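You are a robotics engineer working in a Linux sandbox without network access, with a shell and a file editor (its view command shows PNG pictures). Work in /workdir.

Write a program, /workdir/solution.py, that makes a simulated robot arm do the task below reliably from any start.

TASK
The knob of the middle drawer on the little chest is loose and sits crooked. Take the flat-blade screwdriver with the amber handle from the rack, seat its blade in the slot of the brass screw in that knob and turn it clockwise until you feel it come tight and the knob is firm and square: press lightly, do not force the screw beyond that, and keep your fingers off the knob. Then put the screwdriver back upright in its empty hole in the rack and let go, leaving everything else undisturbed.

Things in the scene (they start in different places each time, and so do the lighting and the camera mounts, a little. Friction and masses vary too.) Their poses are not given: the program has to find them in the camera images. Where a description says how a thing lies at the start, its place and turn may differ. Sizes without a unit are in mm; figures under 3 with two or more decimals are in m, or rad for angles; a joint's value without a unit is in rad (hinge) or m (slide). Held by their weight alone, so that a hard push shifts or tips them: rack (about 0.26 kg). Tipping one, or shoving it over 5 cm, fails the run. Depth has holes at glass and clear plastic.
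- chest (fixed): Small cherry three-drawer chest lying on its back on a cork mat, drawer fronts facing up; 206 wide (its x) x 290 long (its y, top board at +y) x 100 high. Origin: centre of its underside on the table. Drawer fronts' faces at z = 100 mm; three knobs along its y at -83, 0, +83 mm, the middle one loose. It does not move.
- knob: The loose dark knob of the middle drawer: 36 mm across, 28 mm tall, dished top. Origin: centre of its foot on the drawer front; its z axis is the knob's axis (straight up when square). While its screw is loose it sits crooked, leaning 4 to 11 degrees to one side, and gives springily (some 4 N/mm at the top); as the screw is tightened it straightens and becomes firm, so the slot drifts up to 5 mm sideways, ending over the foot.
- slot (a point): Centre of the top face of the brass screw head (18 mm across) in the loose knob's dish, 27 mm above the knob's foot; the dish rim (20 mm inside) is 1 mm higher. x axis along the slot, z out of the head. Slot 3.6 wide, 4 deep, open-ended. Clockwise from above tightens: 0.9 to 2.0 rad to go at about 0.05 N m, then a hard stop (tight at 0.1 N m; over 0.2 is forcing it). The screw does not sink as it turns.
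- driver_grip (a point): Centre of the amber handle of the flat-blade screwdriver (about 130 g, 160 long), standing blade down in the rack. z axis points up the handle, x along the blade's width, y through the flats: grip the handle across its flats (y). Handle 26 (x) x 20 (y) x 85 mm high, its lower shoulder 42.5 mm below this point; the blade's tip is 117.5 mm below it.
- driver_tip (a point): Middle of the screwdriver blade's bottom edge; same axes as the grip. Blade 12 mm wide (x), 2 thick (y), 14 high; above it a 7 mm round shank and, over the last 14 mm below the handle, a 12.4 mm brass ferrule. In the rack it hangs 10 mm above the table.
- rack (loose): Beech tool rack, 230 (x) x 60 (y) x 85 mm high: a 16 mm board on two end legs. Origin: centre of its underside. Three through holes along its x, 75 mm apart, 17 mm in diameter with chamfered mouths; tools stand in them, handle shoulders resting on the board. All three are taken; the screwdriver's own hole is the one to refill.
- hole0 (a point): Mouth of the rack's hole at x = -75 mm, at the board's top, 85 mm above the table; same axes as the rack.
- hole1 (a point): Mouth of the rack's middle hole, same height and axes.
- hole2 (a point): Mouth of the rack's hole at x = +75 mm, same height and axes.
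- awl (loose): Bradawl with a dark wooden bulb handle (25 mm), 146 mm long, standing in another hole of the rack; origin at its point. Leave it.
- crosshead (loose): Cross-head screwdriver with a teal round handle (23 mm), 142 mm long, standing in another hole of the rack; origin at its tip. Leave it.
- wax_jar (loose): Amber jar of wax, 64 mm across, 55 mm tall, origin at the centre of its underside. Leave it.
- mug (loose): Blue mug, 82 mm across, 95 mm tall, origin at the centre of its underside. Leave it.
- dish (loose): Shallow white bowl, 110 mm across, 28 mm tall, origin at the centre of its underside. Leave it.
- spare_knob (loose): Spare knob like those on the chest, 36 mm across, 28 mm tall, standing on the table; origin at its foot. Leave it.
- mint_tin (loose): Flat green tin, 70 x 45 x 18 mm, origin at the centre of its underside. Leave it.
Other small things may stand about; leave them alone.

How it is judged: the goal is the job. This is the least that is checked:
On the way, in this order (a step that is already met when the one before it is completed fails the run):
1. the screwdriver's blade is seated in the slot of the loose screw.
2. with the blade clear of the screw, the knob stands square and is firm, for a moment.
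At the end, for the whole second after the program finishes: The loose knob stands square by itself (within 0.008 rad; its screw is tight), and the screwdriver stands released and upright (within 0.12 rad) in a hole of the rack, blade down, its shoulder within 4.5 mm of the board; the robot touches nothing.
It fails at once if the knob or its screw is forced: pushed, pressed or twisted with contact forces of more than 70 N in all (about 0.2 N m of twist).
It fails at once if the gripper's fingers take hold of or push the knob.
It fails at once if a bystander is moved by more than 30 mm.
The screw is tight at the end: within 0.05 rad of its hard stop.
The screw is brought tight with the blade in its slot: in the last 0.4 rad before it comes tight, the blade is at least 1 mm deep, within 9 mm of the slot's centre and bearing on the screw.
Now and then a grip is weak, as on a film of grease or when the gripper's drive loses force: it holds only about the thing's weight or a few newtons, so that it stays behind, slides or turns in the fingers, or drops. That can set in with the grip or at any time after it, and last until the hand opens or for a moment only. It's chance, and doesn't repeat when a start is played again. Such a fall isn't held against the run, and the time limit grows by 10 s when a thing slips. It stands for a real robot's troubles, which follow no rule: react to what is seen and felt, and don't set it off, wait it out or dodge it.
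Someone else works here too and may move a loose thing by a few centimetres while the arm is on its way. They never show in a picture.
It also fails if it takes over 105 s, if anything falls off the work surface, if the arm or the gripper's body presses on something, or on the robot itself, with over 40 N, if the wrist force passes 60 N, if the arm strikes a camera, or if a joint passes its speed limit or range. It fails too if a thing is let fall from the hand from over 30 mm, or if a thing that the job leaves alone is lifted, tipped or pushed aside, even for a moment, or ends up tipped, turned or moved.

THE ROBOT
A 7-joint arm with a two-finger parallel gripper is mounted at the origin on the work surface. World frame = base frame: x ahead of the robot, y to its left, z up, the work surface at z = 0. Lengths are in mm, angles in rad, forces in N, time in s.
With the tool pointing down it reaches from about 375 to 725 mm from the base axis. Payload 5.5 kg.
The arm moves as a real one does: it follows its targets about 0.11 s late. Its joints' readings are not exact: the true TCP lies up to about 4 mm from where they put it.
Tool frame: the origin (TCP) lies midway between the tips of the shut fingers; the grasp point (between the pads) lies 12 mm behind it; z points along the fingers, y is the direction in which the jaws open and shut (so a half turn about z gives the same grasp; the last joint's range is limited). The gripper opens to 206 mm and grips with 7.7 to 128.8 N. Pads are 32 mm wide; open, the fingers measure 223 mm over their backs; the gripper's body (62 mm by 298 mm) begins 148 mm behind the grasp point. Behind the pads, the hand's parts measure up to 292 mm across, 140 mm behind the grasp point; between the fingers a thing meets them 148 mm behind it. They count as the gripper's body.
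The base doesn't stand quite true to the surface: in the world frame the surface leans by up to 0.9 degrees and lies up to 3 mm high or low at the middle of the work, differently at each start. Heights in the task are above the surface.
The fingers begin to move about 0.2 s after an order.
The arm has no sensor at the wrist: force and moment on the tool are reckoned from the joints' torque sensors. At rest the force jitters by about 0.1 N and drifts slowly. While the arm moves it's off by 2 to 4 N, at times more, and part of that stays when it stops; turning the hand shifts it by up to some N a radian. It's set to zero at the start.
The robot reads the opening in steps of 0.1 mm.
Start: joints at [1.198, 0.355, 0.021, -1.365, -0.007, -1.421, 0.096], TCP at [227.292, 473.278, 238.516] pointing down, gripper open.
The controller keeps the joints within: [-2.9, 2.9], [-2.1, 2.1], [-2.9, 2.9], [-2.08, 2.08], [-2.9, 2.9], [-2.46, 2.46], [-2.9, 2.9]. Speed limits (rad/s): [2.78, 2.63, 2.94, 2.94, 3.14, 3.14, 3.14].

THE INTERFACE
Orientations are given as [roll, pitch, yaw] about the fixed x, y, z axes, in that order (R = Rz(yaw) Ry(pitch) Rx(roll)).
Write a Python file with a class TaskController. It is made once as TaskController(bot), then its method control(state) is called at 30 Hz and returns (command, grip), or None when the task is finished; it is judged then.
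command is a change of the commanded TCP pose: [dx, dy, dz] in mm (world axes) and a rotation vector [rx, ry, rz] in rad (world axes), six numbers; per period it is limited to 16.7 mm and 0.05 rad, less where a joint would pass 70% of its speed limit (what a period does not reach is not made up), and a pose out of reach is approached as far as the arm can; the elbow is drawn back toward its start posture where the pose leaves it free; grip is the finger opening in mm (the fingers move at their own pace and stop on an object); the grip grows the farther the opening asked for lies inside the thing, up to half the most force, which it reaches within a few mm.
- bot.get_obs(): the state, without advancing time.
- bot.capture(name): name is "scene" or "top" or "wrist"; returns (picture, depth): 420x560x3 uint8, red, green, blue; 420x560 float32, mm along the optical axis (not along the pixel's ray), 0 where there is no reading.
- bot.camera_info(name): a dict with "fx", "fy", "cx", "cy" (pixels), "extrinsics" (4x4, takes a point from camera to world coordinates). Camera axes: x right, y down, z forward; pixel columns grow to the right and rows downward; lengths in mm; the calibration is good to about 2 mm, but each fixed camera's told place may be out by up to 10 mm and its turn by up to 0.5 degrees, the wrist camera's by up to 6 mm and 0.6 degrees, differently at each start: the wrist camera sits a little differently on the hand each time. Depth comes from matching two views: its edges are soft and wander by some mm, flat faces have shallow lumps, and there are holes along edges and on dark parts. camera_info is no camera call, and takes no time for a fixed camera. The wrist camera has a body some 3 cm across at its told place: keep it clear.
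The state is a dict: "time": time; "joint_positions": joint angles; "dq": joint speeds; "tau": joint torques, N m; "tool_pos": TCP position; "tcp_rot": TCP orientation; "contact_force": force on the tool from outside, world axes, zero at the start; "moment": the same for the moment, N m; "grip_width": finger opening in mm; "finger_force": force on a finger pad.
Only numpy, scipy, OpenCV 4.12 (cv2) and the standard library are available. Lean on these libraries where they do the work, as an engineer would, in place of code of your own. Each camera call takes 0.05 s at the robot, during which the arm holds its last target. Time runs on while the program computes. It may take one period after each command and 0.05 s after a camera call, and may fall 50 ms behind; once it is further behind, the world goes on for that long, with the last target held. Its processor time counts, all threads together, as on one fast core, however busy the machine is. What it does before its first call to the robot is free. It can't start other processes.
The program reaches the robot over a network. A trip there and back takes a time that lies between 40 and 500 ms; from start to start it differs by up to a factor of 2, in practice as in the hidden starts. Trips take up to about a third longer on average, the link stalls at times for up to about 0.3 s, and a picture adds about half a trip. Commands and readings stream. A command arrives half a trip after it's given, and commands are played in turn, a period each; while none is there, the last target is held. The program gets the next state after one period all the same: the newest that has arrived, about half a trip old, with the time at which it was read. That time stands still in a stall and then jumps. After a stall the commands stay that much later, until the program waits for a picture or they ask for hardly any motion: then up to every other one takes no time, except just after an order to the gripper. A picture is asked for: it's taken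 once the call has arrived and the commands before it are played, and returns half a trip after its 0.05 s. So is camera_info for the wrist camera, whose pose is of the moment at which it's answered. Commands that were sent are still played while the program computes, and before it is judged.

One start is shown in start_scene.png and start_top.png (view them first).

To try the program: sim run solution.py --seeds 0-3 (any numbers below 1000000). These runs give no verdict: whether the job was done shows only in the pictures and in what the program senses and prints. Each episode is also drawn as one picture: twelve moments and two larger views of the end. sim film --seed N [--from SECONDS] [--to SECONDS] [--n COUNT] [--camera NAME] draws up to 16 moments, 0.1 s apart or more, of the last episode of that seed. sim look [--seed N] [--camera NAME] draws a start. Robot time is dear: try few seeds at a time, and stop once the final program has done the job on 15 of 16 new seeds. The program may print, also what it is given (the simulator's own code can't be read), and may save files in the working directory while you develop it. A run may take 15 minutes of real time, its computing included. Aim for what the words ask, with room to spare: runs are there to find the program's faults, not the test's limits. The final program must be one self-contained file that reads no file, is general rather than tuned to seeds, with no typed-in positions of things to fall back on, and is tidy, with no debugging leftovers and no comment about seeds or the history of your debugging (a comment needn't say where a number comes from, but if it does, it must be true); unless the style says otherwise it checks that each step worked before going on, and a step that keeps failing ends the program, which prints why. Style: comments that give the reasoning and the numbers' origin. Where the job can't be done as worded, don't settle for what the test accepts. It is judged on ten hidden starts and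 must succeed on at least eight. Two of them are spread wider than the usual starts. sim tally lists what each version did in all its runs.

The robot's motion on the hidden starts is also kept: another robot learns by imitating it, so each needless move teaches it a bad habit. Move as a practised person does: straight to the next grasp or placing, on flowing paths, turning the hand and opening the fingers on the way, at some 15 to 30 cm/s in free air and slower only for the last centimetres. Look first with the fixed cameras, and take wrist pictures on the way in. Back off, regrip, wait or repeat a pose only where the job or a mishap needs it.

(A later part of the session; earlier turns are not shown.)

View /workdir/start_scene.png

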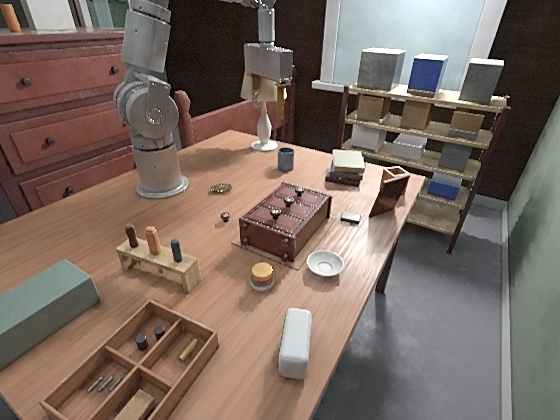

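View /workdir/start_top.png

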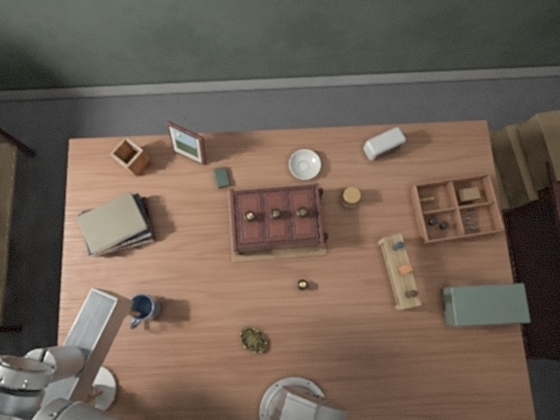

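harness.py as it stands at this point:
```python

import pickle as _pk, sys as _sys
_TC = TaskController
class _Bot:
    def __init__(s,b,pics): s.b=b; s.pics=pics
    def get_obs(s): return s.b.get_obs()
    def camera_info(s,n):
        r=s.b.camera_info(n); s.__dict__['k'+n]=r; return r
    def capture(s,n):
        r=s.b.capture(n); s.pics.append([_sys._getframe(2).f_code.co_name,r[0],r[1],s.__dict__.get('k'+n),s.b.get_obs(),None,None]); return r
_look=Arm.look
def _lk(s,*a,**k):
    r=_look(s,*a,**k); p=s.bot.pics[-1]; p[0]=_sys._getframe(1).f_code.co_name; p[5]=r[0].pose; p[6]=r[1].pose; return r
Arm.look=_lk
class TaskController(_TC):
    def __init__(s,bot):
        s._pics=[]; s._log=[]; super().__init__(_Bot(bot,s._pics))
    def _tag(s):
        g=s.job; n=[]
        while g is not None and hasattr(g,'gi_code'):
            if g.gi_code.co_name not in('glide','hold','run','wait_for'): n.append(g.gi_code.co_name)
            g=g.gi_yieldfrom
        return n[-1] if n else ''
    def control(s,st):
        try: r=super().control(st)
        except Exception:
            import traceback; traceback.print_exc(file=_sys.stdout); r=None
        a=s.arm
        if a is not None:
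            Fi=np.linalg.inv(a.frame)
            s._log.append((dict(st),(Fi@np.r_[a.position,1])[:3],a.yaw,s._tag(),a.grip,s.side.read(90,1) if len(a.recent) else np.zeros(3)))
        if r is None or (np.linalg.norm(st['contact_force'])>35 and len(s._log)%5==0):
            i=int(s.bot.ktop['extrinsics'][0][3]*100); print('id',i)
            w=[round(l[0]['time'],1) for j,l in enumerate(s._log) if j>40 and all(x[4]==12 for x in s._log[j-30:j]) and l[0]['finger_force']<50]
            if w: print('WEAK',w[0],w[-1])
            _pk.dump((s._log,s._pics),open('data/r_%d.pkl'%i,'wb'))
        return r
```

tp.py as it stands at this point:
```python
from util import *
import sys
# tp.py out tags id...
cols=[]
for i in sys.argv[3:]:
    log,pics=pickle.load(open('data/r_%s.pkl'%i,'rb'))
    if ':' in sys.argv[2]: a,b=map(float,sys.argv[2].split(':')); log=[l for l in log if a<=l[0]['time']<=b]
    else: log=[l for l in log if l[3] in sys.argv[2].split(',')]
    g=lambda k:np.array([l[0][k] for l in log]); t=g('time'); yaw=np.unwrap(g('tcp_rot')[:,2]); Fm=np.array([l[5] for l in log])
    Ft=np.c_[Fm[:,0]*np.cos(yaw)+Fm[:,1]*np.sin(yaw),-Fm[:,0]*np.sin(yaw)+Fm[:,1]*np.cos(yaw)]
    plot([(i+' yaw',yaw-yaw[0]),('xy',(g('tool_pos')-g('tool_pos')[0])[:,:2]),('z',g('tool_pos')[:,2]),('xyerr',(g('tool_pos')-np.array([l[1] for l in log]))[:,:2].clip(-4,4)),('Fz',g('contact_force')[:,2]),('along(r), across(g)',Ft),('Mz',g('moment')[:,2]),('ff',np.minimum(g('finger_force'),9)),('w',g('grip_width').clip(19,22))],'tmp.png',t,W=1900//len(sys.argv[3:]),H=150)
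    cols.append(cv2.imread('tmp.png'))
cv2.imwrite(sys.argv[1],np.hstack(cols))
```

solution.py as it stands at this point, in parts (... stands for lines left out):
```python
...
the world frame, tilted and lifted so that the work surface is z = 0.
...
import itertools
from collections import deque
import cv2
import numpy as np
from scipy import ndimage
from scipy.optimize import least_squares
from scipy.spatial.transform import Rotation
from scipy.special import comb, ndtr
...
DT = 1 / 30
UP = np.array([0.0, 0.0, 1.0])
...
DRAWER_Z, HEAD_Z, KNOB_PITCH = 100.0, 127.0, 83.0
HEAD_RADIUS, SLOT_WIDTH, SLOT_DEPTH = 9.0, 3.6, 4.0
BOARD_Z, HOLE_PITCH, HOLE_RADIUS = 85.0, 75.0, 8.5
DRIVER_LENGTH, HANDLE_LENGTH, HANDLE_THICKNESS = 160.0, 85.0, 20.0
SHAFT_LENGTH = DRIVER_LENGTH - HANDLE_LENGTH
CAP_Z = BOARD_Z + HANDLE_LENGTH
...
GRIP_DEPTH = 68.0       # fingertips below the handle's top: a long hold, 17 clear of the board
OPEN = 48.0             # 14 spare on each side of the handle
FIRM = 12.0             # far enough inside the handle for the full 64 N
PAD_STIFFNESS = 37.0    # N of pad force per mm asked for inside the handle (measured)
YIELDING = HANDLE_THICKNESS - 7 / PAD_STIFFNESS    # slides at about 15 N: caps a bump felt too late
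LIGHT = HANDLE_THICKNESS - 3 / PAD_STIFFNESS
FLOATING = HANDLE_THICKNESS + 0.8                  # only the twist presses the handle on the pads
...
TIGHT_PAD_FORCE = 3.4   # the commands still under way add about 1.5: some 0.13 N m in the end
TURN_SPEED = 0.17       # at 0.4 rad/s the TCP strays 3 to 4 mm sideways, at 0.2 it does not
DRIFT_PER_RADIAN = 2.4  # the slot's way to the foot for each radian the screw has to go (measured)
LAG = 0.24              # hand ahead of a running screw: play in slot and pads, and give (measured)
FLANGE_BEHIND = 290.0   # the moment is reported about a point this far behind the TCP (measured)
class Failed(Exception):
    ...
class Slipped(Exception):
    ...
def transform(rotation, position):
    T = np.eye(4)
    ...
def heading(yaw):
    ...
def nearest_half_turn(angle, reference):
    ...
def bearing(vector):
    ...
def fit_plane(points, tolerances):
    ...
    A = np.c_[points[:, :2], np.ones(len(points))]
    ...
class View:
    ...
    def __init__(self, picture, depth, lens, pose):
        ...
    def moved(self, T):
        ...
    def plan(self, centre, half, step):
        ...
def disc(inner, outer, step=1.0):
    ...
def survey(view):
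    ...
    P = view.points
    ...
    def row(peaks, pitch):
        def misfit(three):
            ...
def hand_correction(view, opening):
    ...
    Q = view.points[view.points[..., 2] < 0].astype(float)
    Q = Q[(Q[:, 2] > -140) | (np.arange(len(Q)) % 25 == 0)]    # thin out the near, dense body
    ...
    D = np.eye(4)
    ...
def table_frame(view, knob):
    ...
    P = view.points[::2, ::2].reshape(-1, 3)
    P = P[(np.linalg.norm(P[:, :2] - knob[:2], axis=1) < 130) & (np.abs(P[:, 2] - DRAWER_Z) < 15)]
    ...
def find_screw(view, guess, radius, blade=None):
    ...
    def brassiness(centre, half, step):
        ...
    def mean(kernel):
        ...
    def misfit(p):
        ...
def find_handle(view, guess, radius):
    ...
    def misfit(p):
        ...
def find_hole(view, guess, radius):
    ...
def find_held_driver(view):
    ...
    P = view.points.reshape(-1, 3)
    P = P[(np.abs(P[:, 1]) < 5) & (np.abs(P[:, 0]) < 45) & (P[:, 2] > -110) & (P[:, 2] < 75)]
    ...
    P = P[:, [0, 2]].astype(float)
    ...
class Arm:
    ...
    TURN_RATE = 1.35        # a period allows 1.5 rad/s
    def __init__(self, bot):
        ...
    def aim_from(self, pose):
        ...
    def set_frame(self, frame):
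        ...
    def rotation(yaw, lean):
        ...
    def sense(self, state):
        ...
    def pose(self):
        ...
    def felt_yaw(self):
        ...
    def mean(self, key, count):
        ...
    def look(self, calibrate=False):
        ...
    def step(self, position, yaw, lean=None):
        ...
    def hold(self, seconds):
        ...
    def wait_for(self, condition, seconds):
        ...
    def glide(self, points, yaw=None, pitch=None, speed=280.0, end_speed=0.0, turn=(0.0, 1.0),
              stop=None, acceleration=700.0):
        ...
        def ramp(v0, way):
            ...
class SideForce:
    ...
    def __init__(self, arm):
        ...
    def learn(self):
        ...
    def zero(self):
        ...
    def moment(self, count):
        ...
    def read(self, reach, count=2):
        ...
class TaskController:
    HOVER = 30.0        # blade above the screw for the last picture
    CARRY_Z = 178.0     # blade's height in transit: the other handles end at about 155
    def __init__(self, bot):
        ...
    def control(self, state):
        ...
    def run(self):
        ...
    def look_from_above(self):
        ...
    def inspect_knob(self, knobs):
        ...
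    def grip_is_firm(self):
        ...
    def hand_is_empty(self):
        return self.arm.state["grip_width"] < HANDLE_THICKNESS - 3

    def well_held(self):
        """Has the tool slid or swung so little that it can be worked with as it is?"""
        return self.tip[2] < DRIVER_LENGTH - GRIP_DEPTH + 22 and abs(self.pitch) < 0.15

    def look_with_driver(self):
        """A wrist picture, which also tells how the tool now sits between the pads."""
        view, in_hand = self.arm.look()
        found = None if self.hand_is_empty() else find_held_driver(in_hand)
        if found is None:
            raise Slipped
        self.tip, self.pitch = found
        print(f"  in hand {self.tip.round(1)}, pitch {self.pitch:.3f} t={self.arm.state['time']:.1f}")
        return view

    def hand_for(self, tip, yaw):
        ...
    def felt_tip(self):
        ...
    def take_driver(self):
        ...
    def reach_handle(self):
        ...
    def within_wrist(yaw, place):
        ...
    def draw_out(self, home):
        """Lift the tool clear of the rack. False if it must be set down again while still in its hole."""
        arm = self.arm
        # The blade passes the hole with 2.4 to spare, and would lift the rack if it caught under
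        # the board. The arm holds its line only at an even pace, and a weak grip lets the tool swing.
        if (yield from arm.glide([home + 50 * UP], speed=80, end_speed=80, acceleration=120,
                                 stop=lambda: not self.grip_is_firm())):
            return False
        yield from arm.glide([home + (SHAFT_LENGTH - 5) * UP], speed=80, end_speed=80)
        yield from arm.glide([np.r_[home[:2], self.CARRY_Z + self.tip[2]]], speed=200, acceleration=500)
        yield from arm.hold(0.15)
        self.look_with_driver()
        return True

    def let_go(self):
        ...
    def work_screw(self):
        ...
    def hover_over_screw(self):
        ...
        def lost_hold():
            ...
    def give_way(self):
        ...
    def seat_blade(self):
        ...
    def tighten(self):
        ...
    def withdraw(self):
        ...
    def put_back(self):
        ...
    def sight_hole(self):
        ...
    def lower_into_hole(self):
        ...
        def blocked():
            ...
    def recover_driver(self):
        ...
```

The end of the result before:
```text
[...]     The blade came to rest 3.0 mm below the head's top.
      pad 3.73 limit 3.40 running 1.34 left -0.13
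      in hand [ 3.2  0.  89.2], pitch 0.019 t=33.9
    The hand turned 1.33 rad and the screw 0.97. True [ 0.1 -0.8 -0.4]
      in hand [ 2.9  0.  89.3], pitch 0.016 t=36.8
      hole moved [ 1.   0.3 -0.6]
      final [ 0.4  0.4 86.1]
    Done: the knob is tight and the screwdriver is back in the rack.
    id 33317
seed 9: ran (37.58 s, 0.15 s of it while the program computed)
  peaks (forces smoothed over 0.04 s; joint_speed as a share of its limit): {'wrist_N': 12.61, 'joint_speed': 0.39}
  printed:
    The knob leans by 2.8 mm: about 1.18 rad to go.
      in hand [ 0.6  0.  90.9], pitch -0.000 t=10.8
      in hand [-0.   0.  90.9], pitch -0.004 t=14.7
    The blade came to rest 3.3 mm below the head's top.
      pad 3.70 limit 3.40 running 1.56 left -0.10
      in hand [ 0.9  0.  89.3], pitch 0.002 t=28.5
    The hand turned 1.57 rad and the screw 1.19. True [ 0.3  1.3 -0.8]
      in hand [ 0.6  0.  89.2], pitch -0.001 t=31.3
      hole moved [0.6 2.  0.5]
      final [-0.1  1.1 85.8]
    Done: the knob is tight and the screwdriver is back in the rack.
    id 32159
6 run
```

```bash
cd /workdir; sed -i "s/np.minimum(g('finger_force'),9)/np.minimum(g('finger_force'),14)/" tp.py; python3 tp.py a.png 29.5:41.5 30654; python3 tp.py b.png 13:21.5 27675 33317; python3 - <<'E'
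from solution import *
import pickle
rows=[]
for i in (27675,33317):
    log,pics=pickle.load(open('data/r_%d.pkl'%i,'rb'))
    ps=[p for p in pics if p[0]=='look_with_driver'][:5]; row=[]
    for n,im,d,k,st,T,X in ps:
        I=cv2.resize(im[175:235,255:315,::-1],None,fx=6,fy=6,interpolation=cv2.INTER_CUBIC); h=find_held_driver(View(im,d,k,X))[0]
        for q in ([6,0,0],[0,0,0],[0,3.5,-14],[0,-3.5,-14]):
            c=(h+q-X[:3,3])@X[:3,:3]; cv2.circle(I,(int((c[0]/c[2]*k['fx']+k['cx']-255+.5)*6),int((c[1]/c[2]*k['fy']+k['cy']-175+.5)*6)),1,(0,255,0),-1)
        row.append(I)
    rows.append(np.hstack(row))
cv2.imwrite('v.png',np.vstack(rows))
E
```

View /workdir/a.png

View /workdir/b.png

View /workdir/v.png

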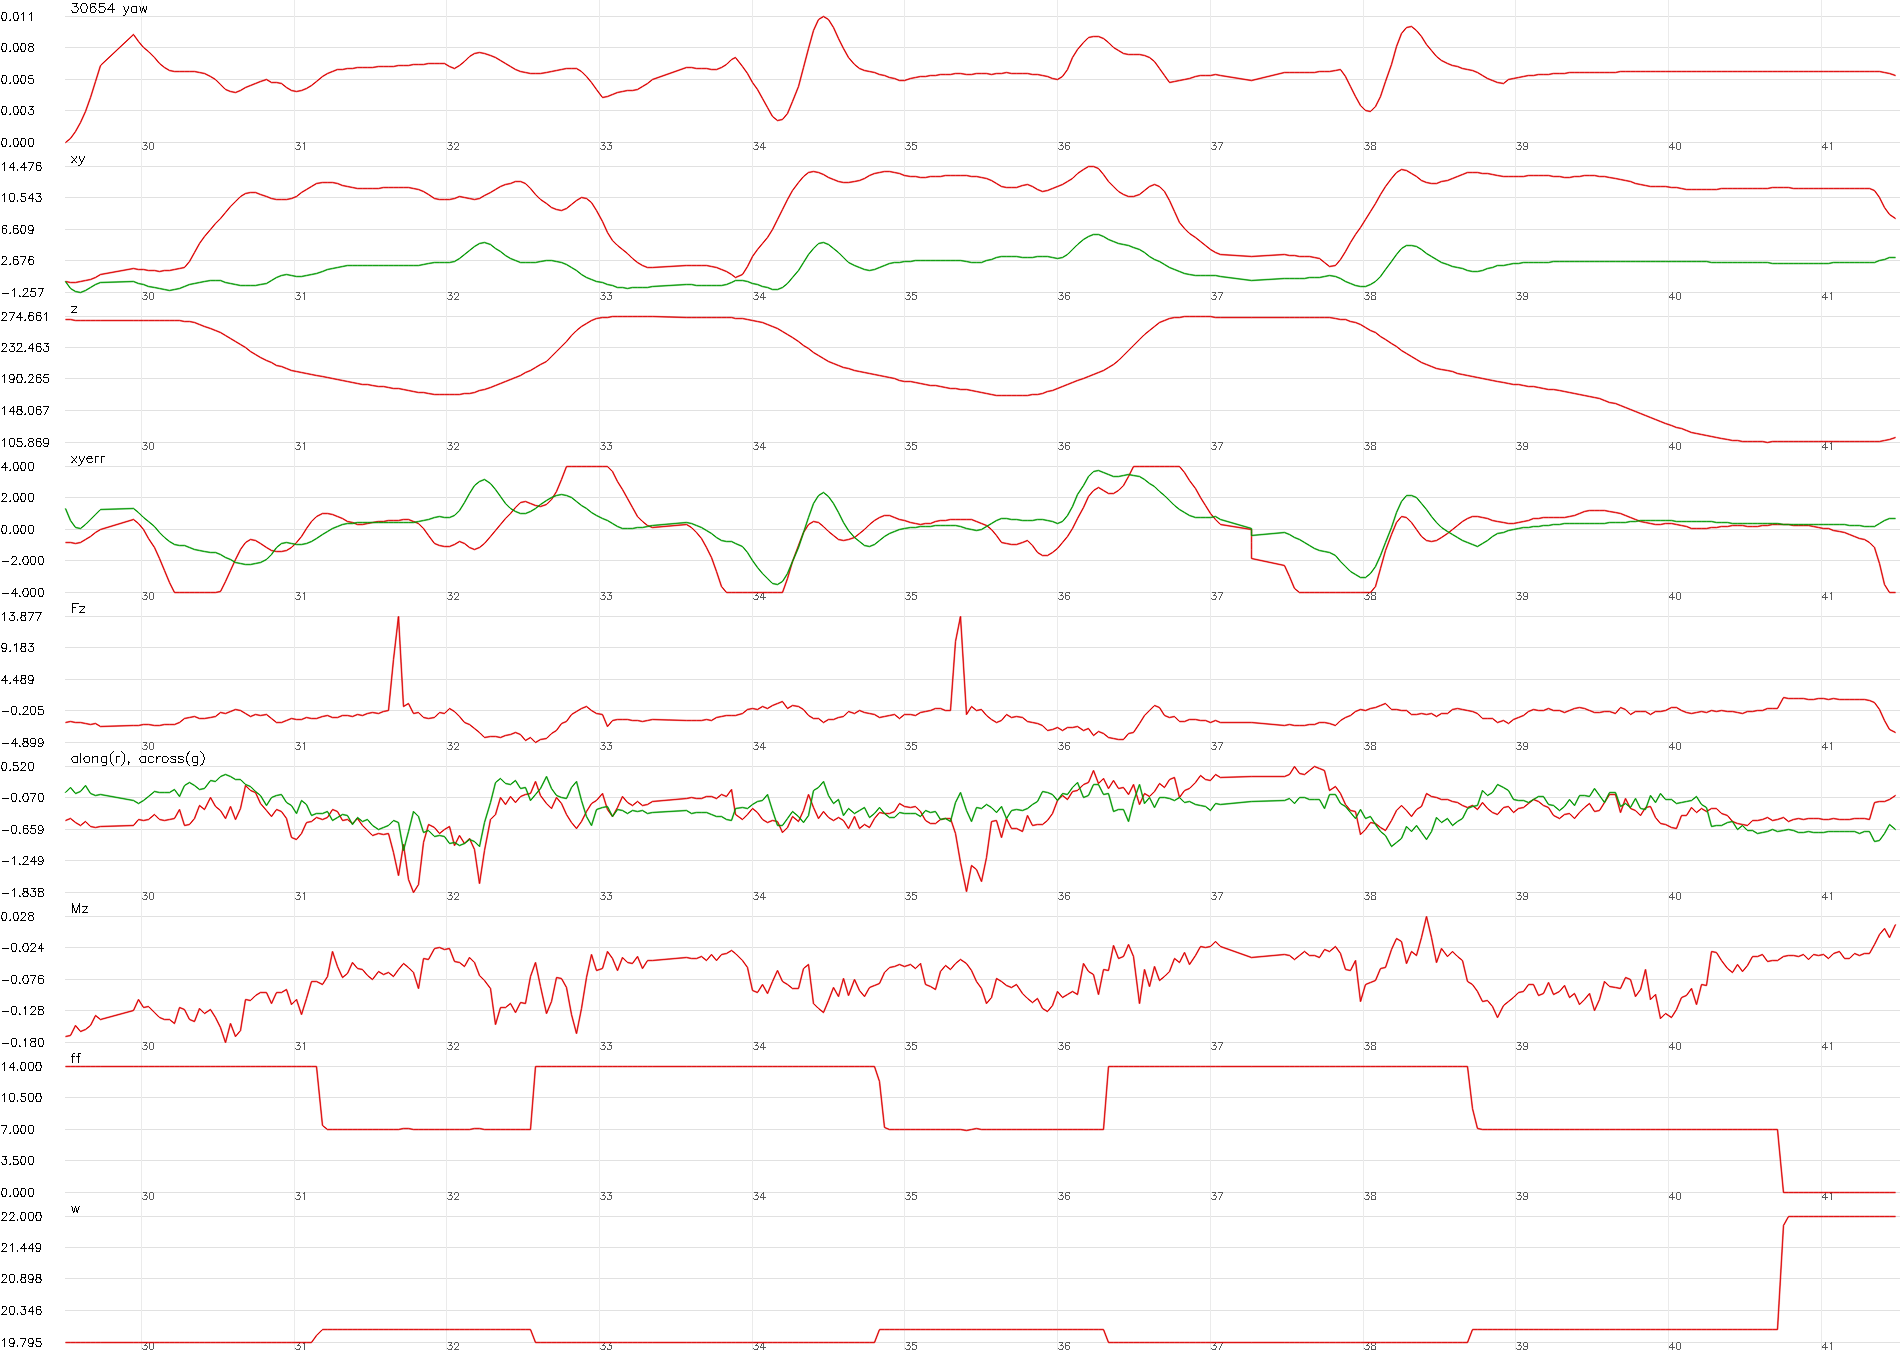

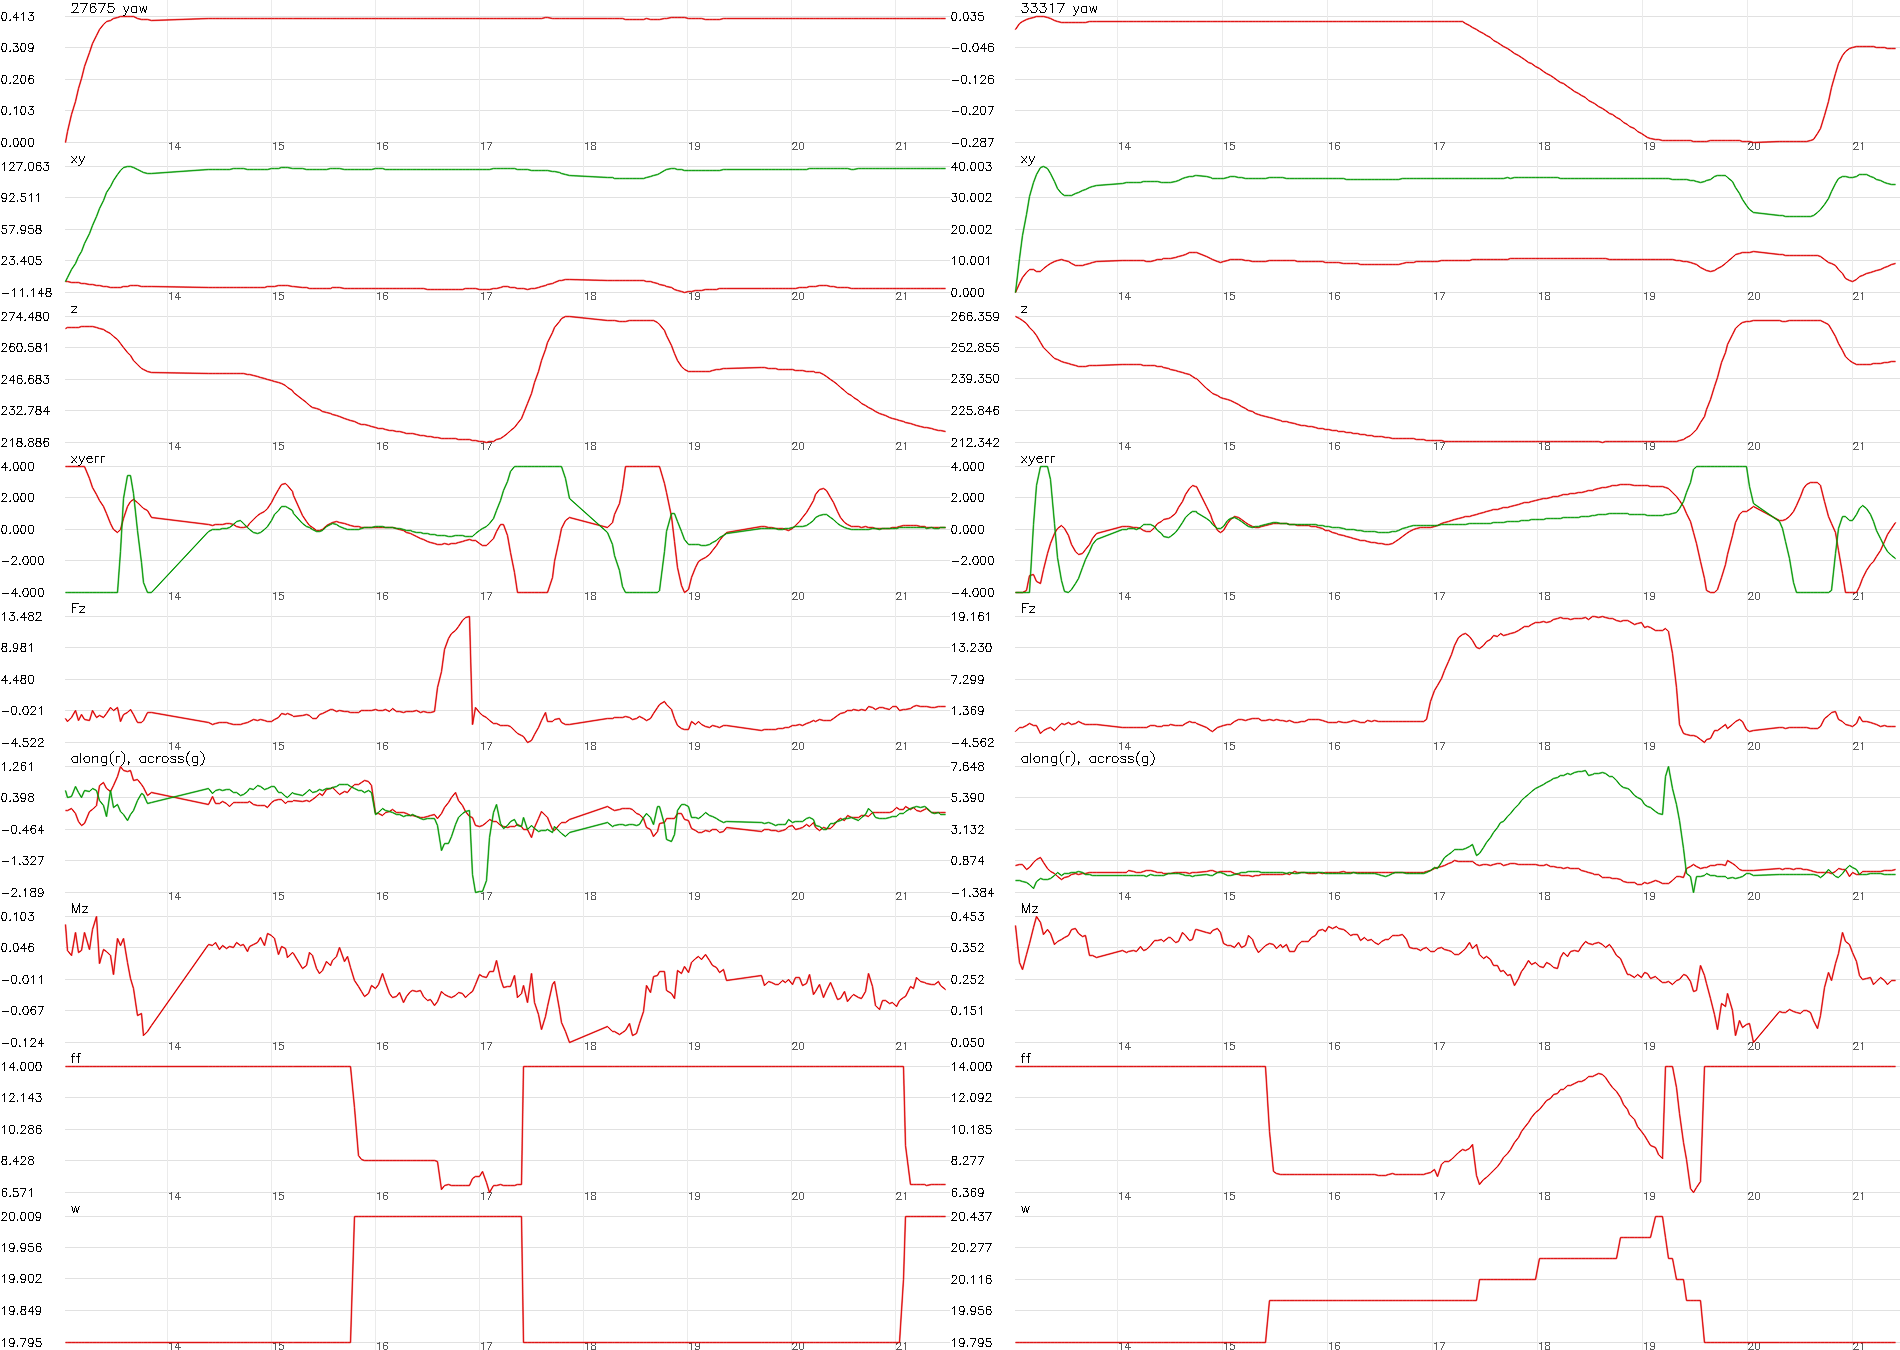

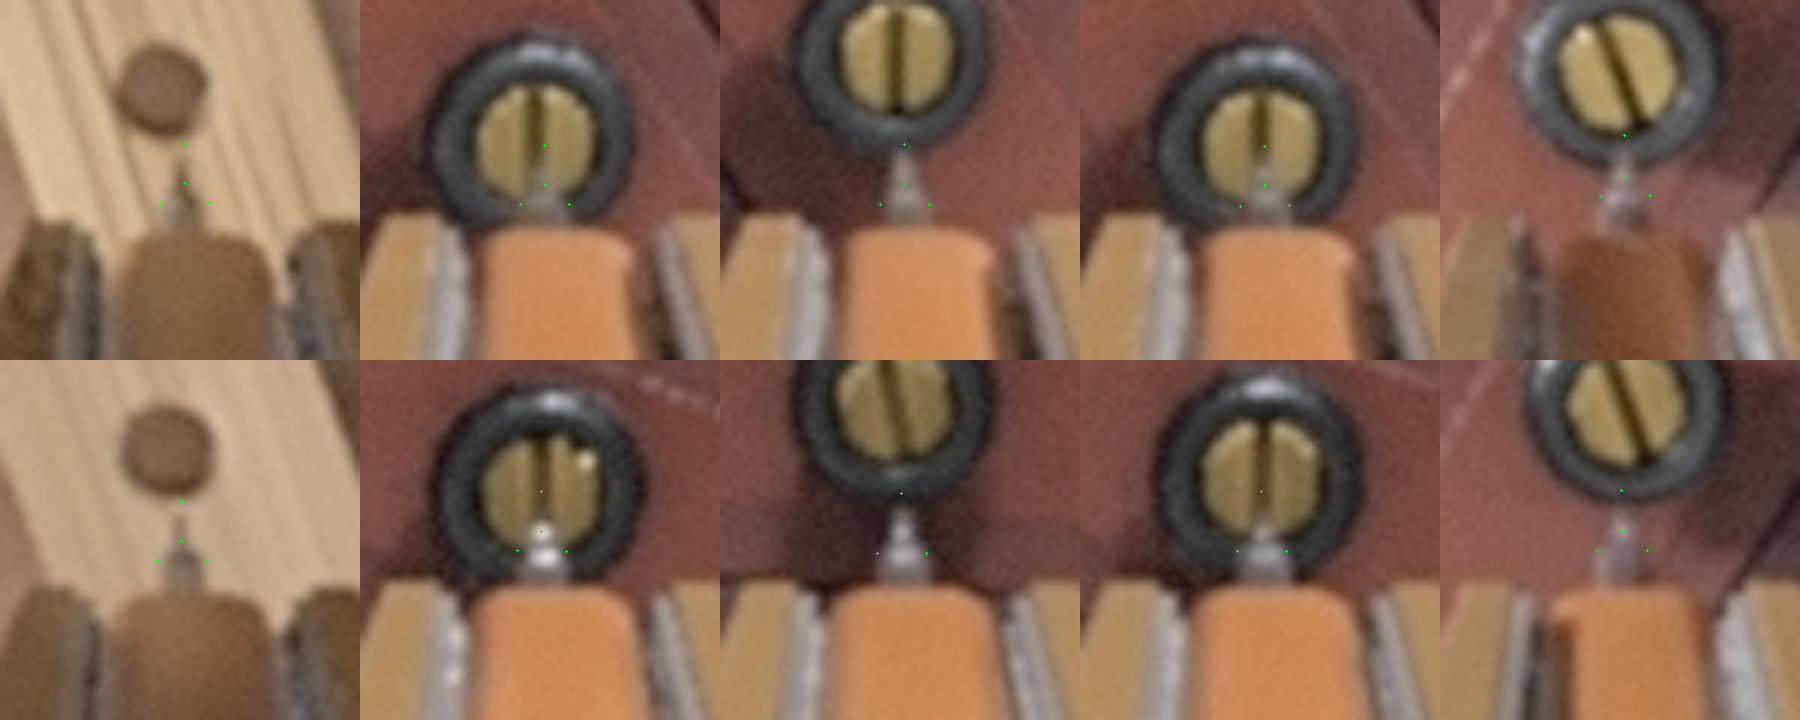

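```bash
cd /workdir; cat > t13.py <<'E'
from solution import *
import pickle,sys
rows=[]
for i in sys.argv[1:]:
    log,pics=pickle.load(open('data/r_%s.pkl'%i,'rb')); n,im,d,k,st,_,_=pics[0]; kn,hh,ry=survey(View(im,d,k,k['extrinsics']))
    for n,im,d,k,st,T,X in [p for p in pics if p[0]=='look_with_driver'][1:]:
        if np.linalg.norm(st['tool_pos'][:2]-hh[:2])>80: continue
        ho=find_hole(View(im,d,k,T),hh,70); Z=9
        I=cv2.resize(im[170:225,262:305,::-1],None,fx=Z,fy=Z,interpolation=cv2.INTER_CUBIC); h=find_held_driver(View(im,d,k,X))[0]
        def dot(p,X,col):
            c=(p-X[:3,3])@X[:3,:3]; cv2.circle(I,(int((c[0]/c[2]*k['fx']+k['cx']-262+.5)*Z),int((c[1]/c[2]*k['fy']+k['cy']-170+.5)*Z)),2,col,-1)
        for q in ([6,0,0],[0,0,0],[0,3.5,-14],[0,-3.5,-14]): dot(h+q,X,(0,255,0))
        for a in np.arange(0,6.28,.5): dot(ho+8.5*heading(a),T,(255,0,0))
        cv2.putText(I,i,(5,15),0,.5,(0,0,0)); rows.append(I)
while len(rows)%4: rows.append(rows[0]*0)
cv2.imwrite('v.png',np.vstack([np.hstack(rows[j:j+4]) for j in range(0,len(rows),4)]))
E
python3 t13.py 30654 30384 34485 27675 33317 32159
```

View /workdir/v.png

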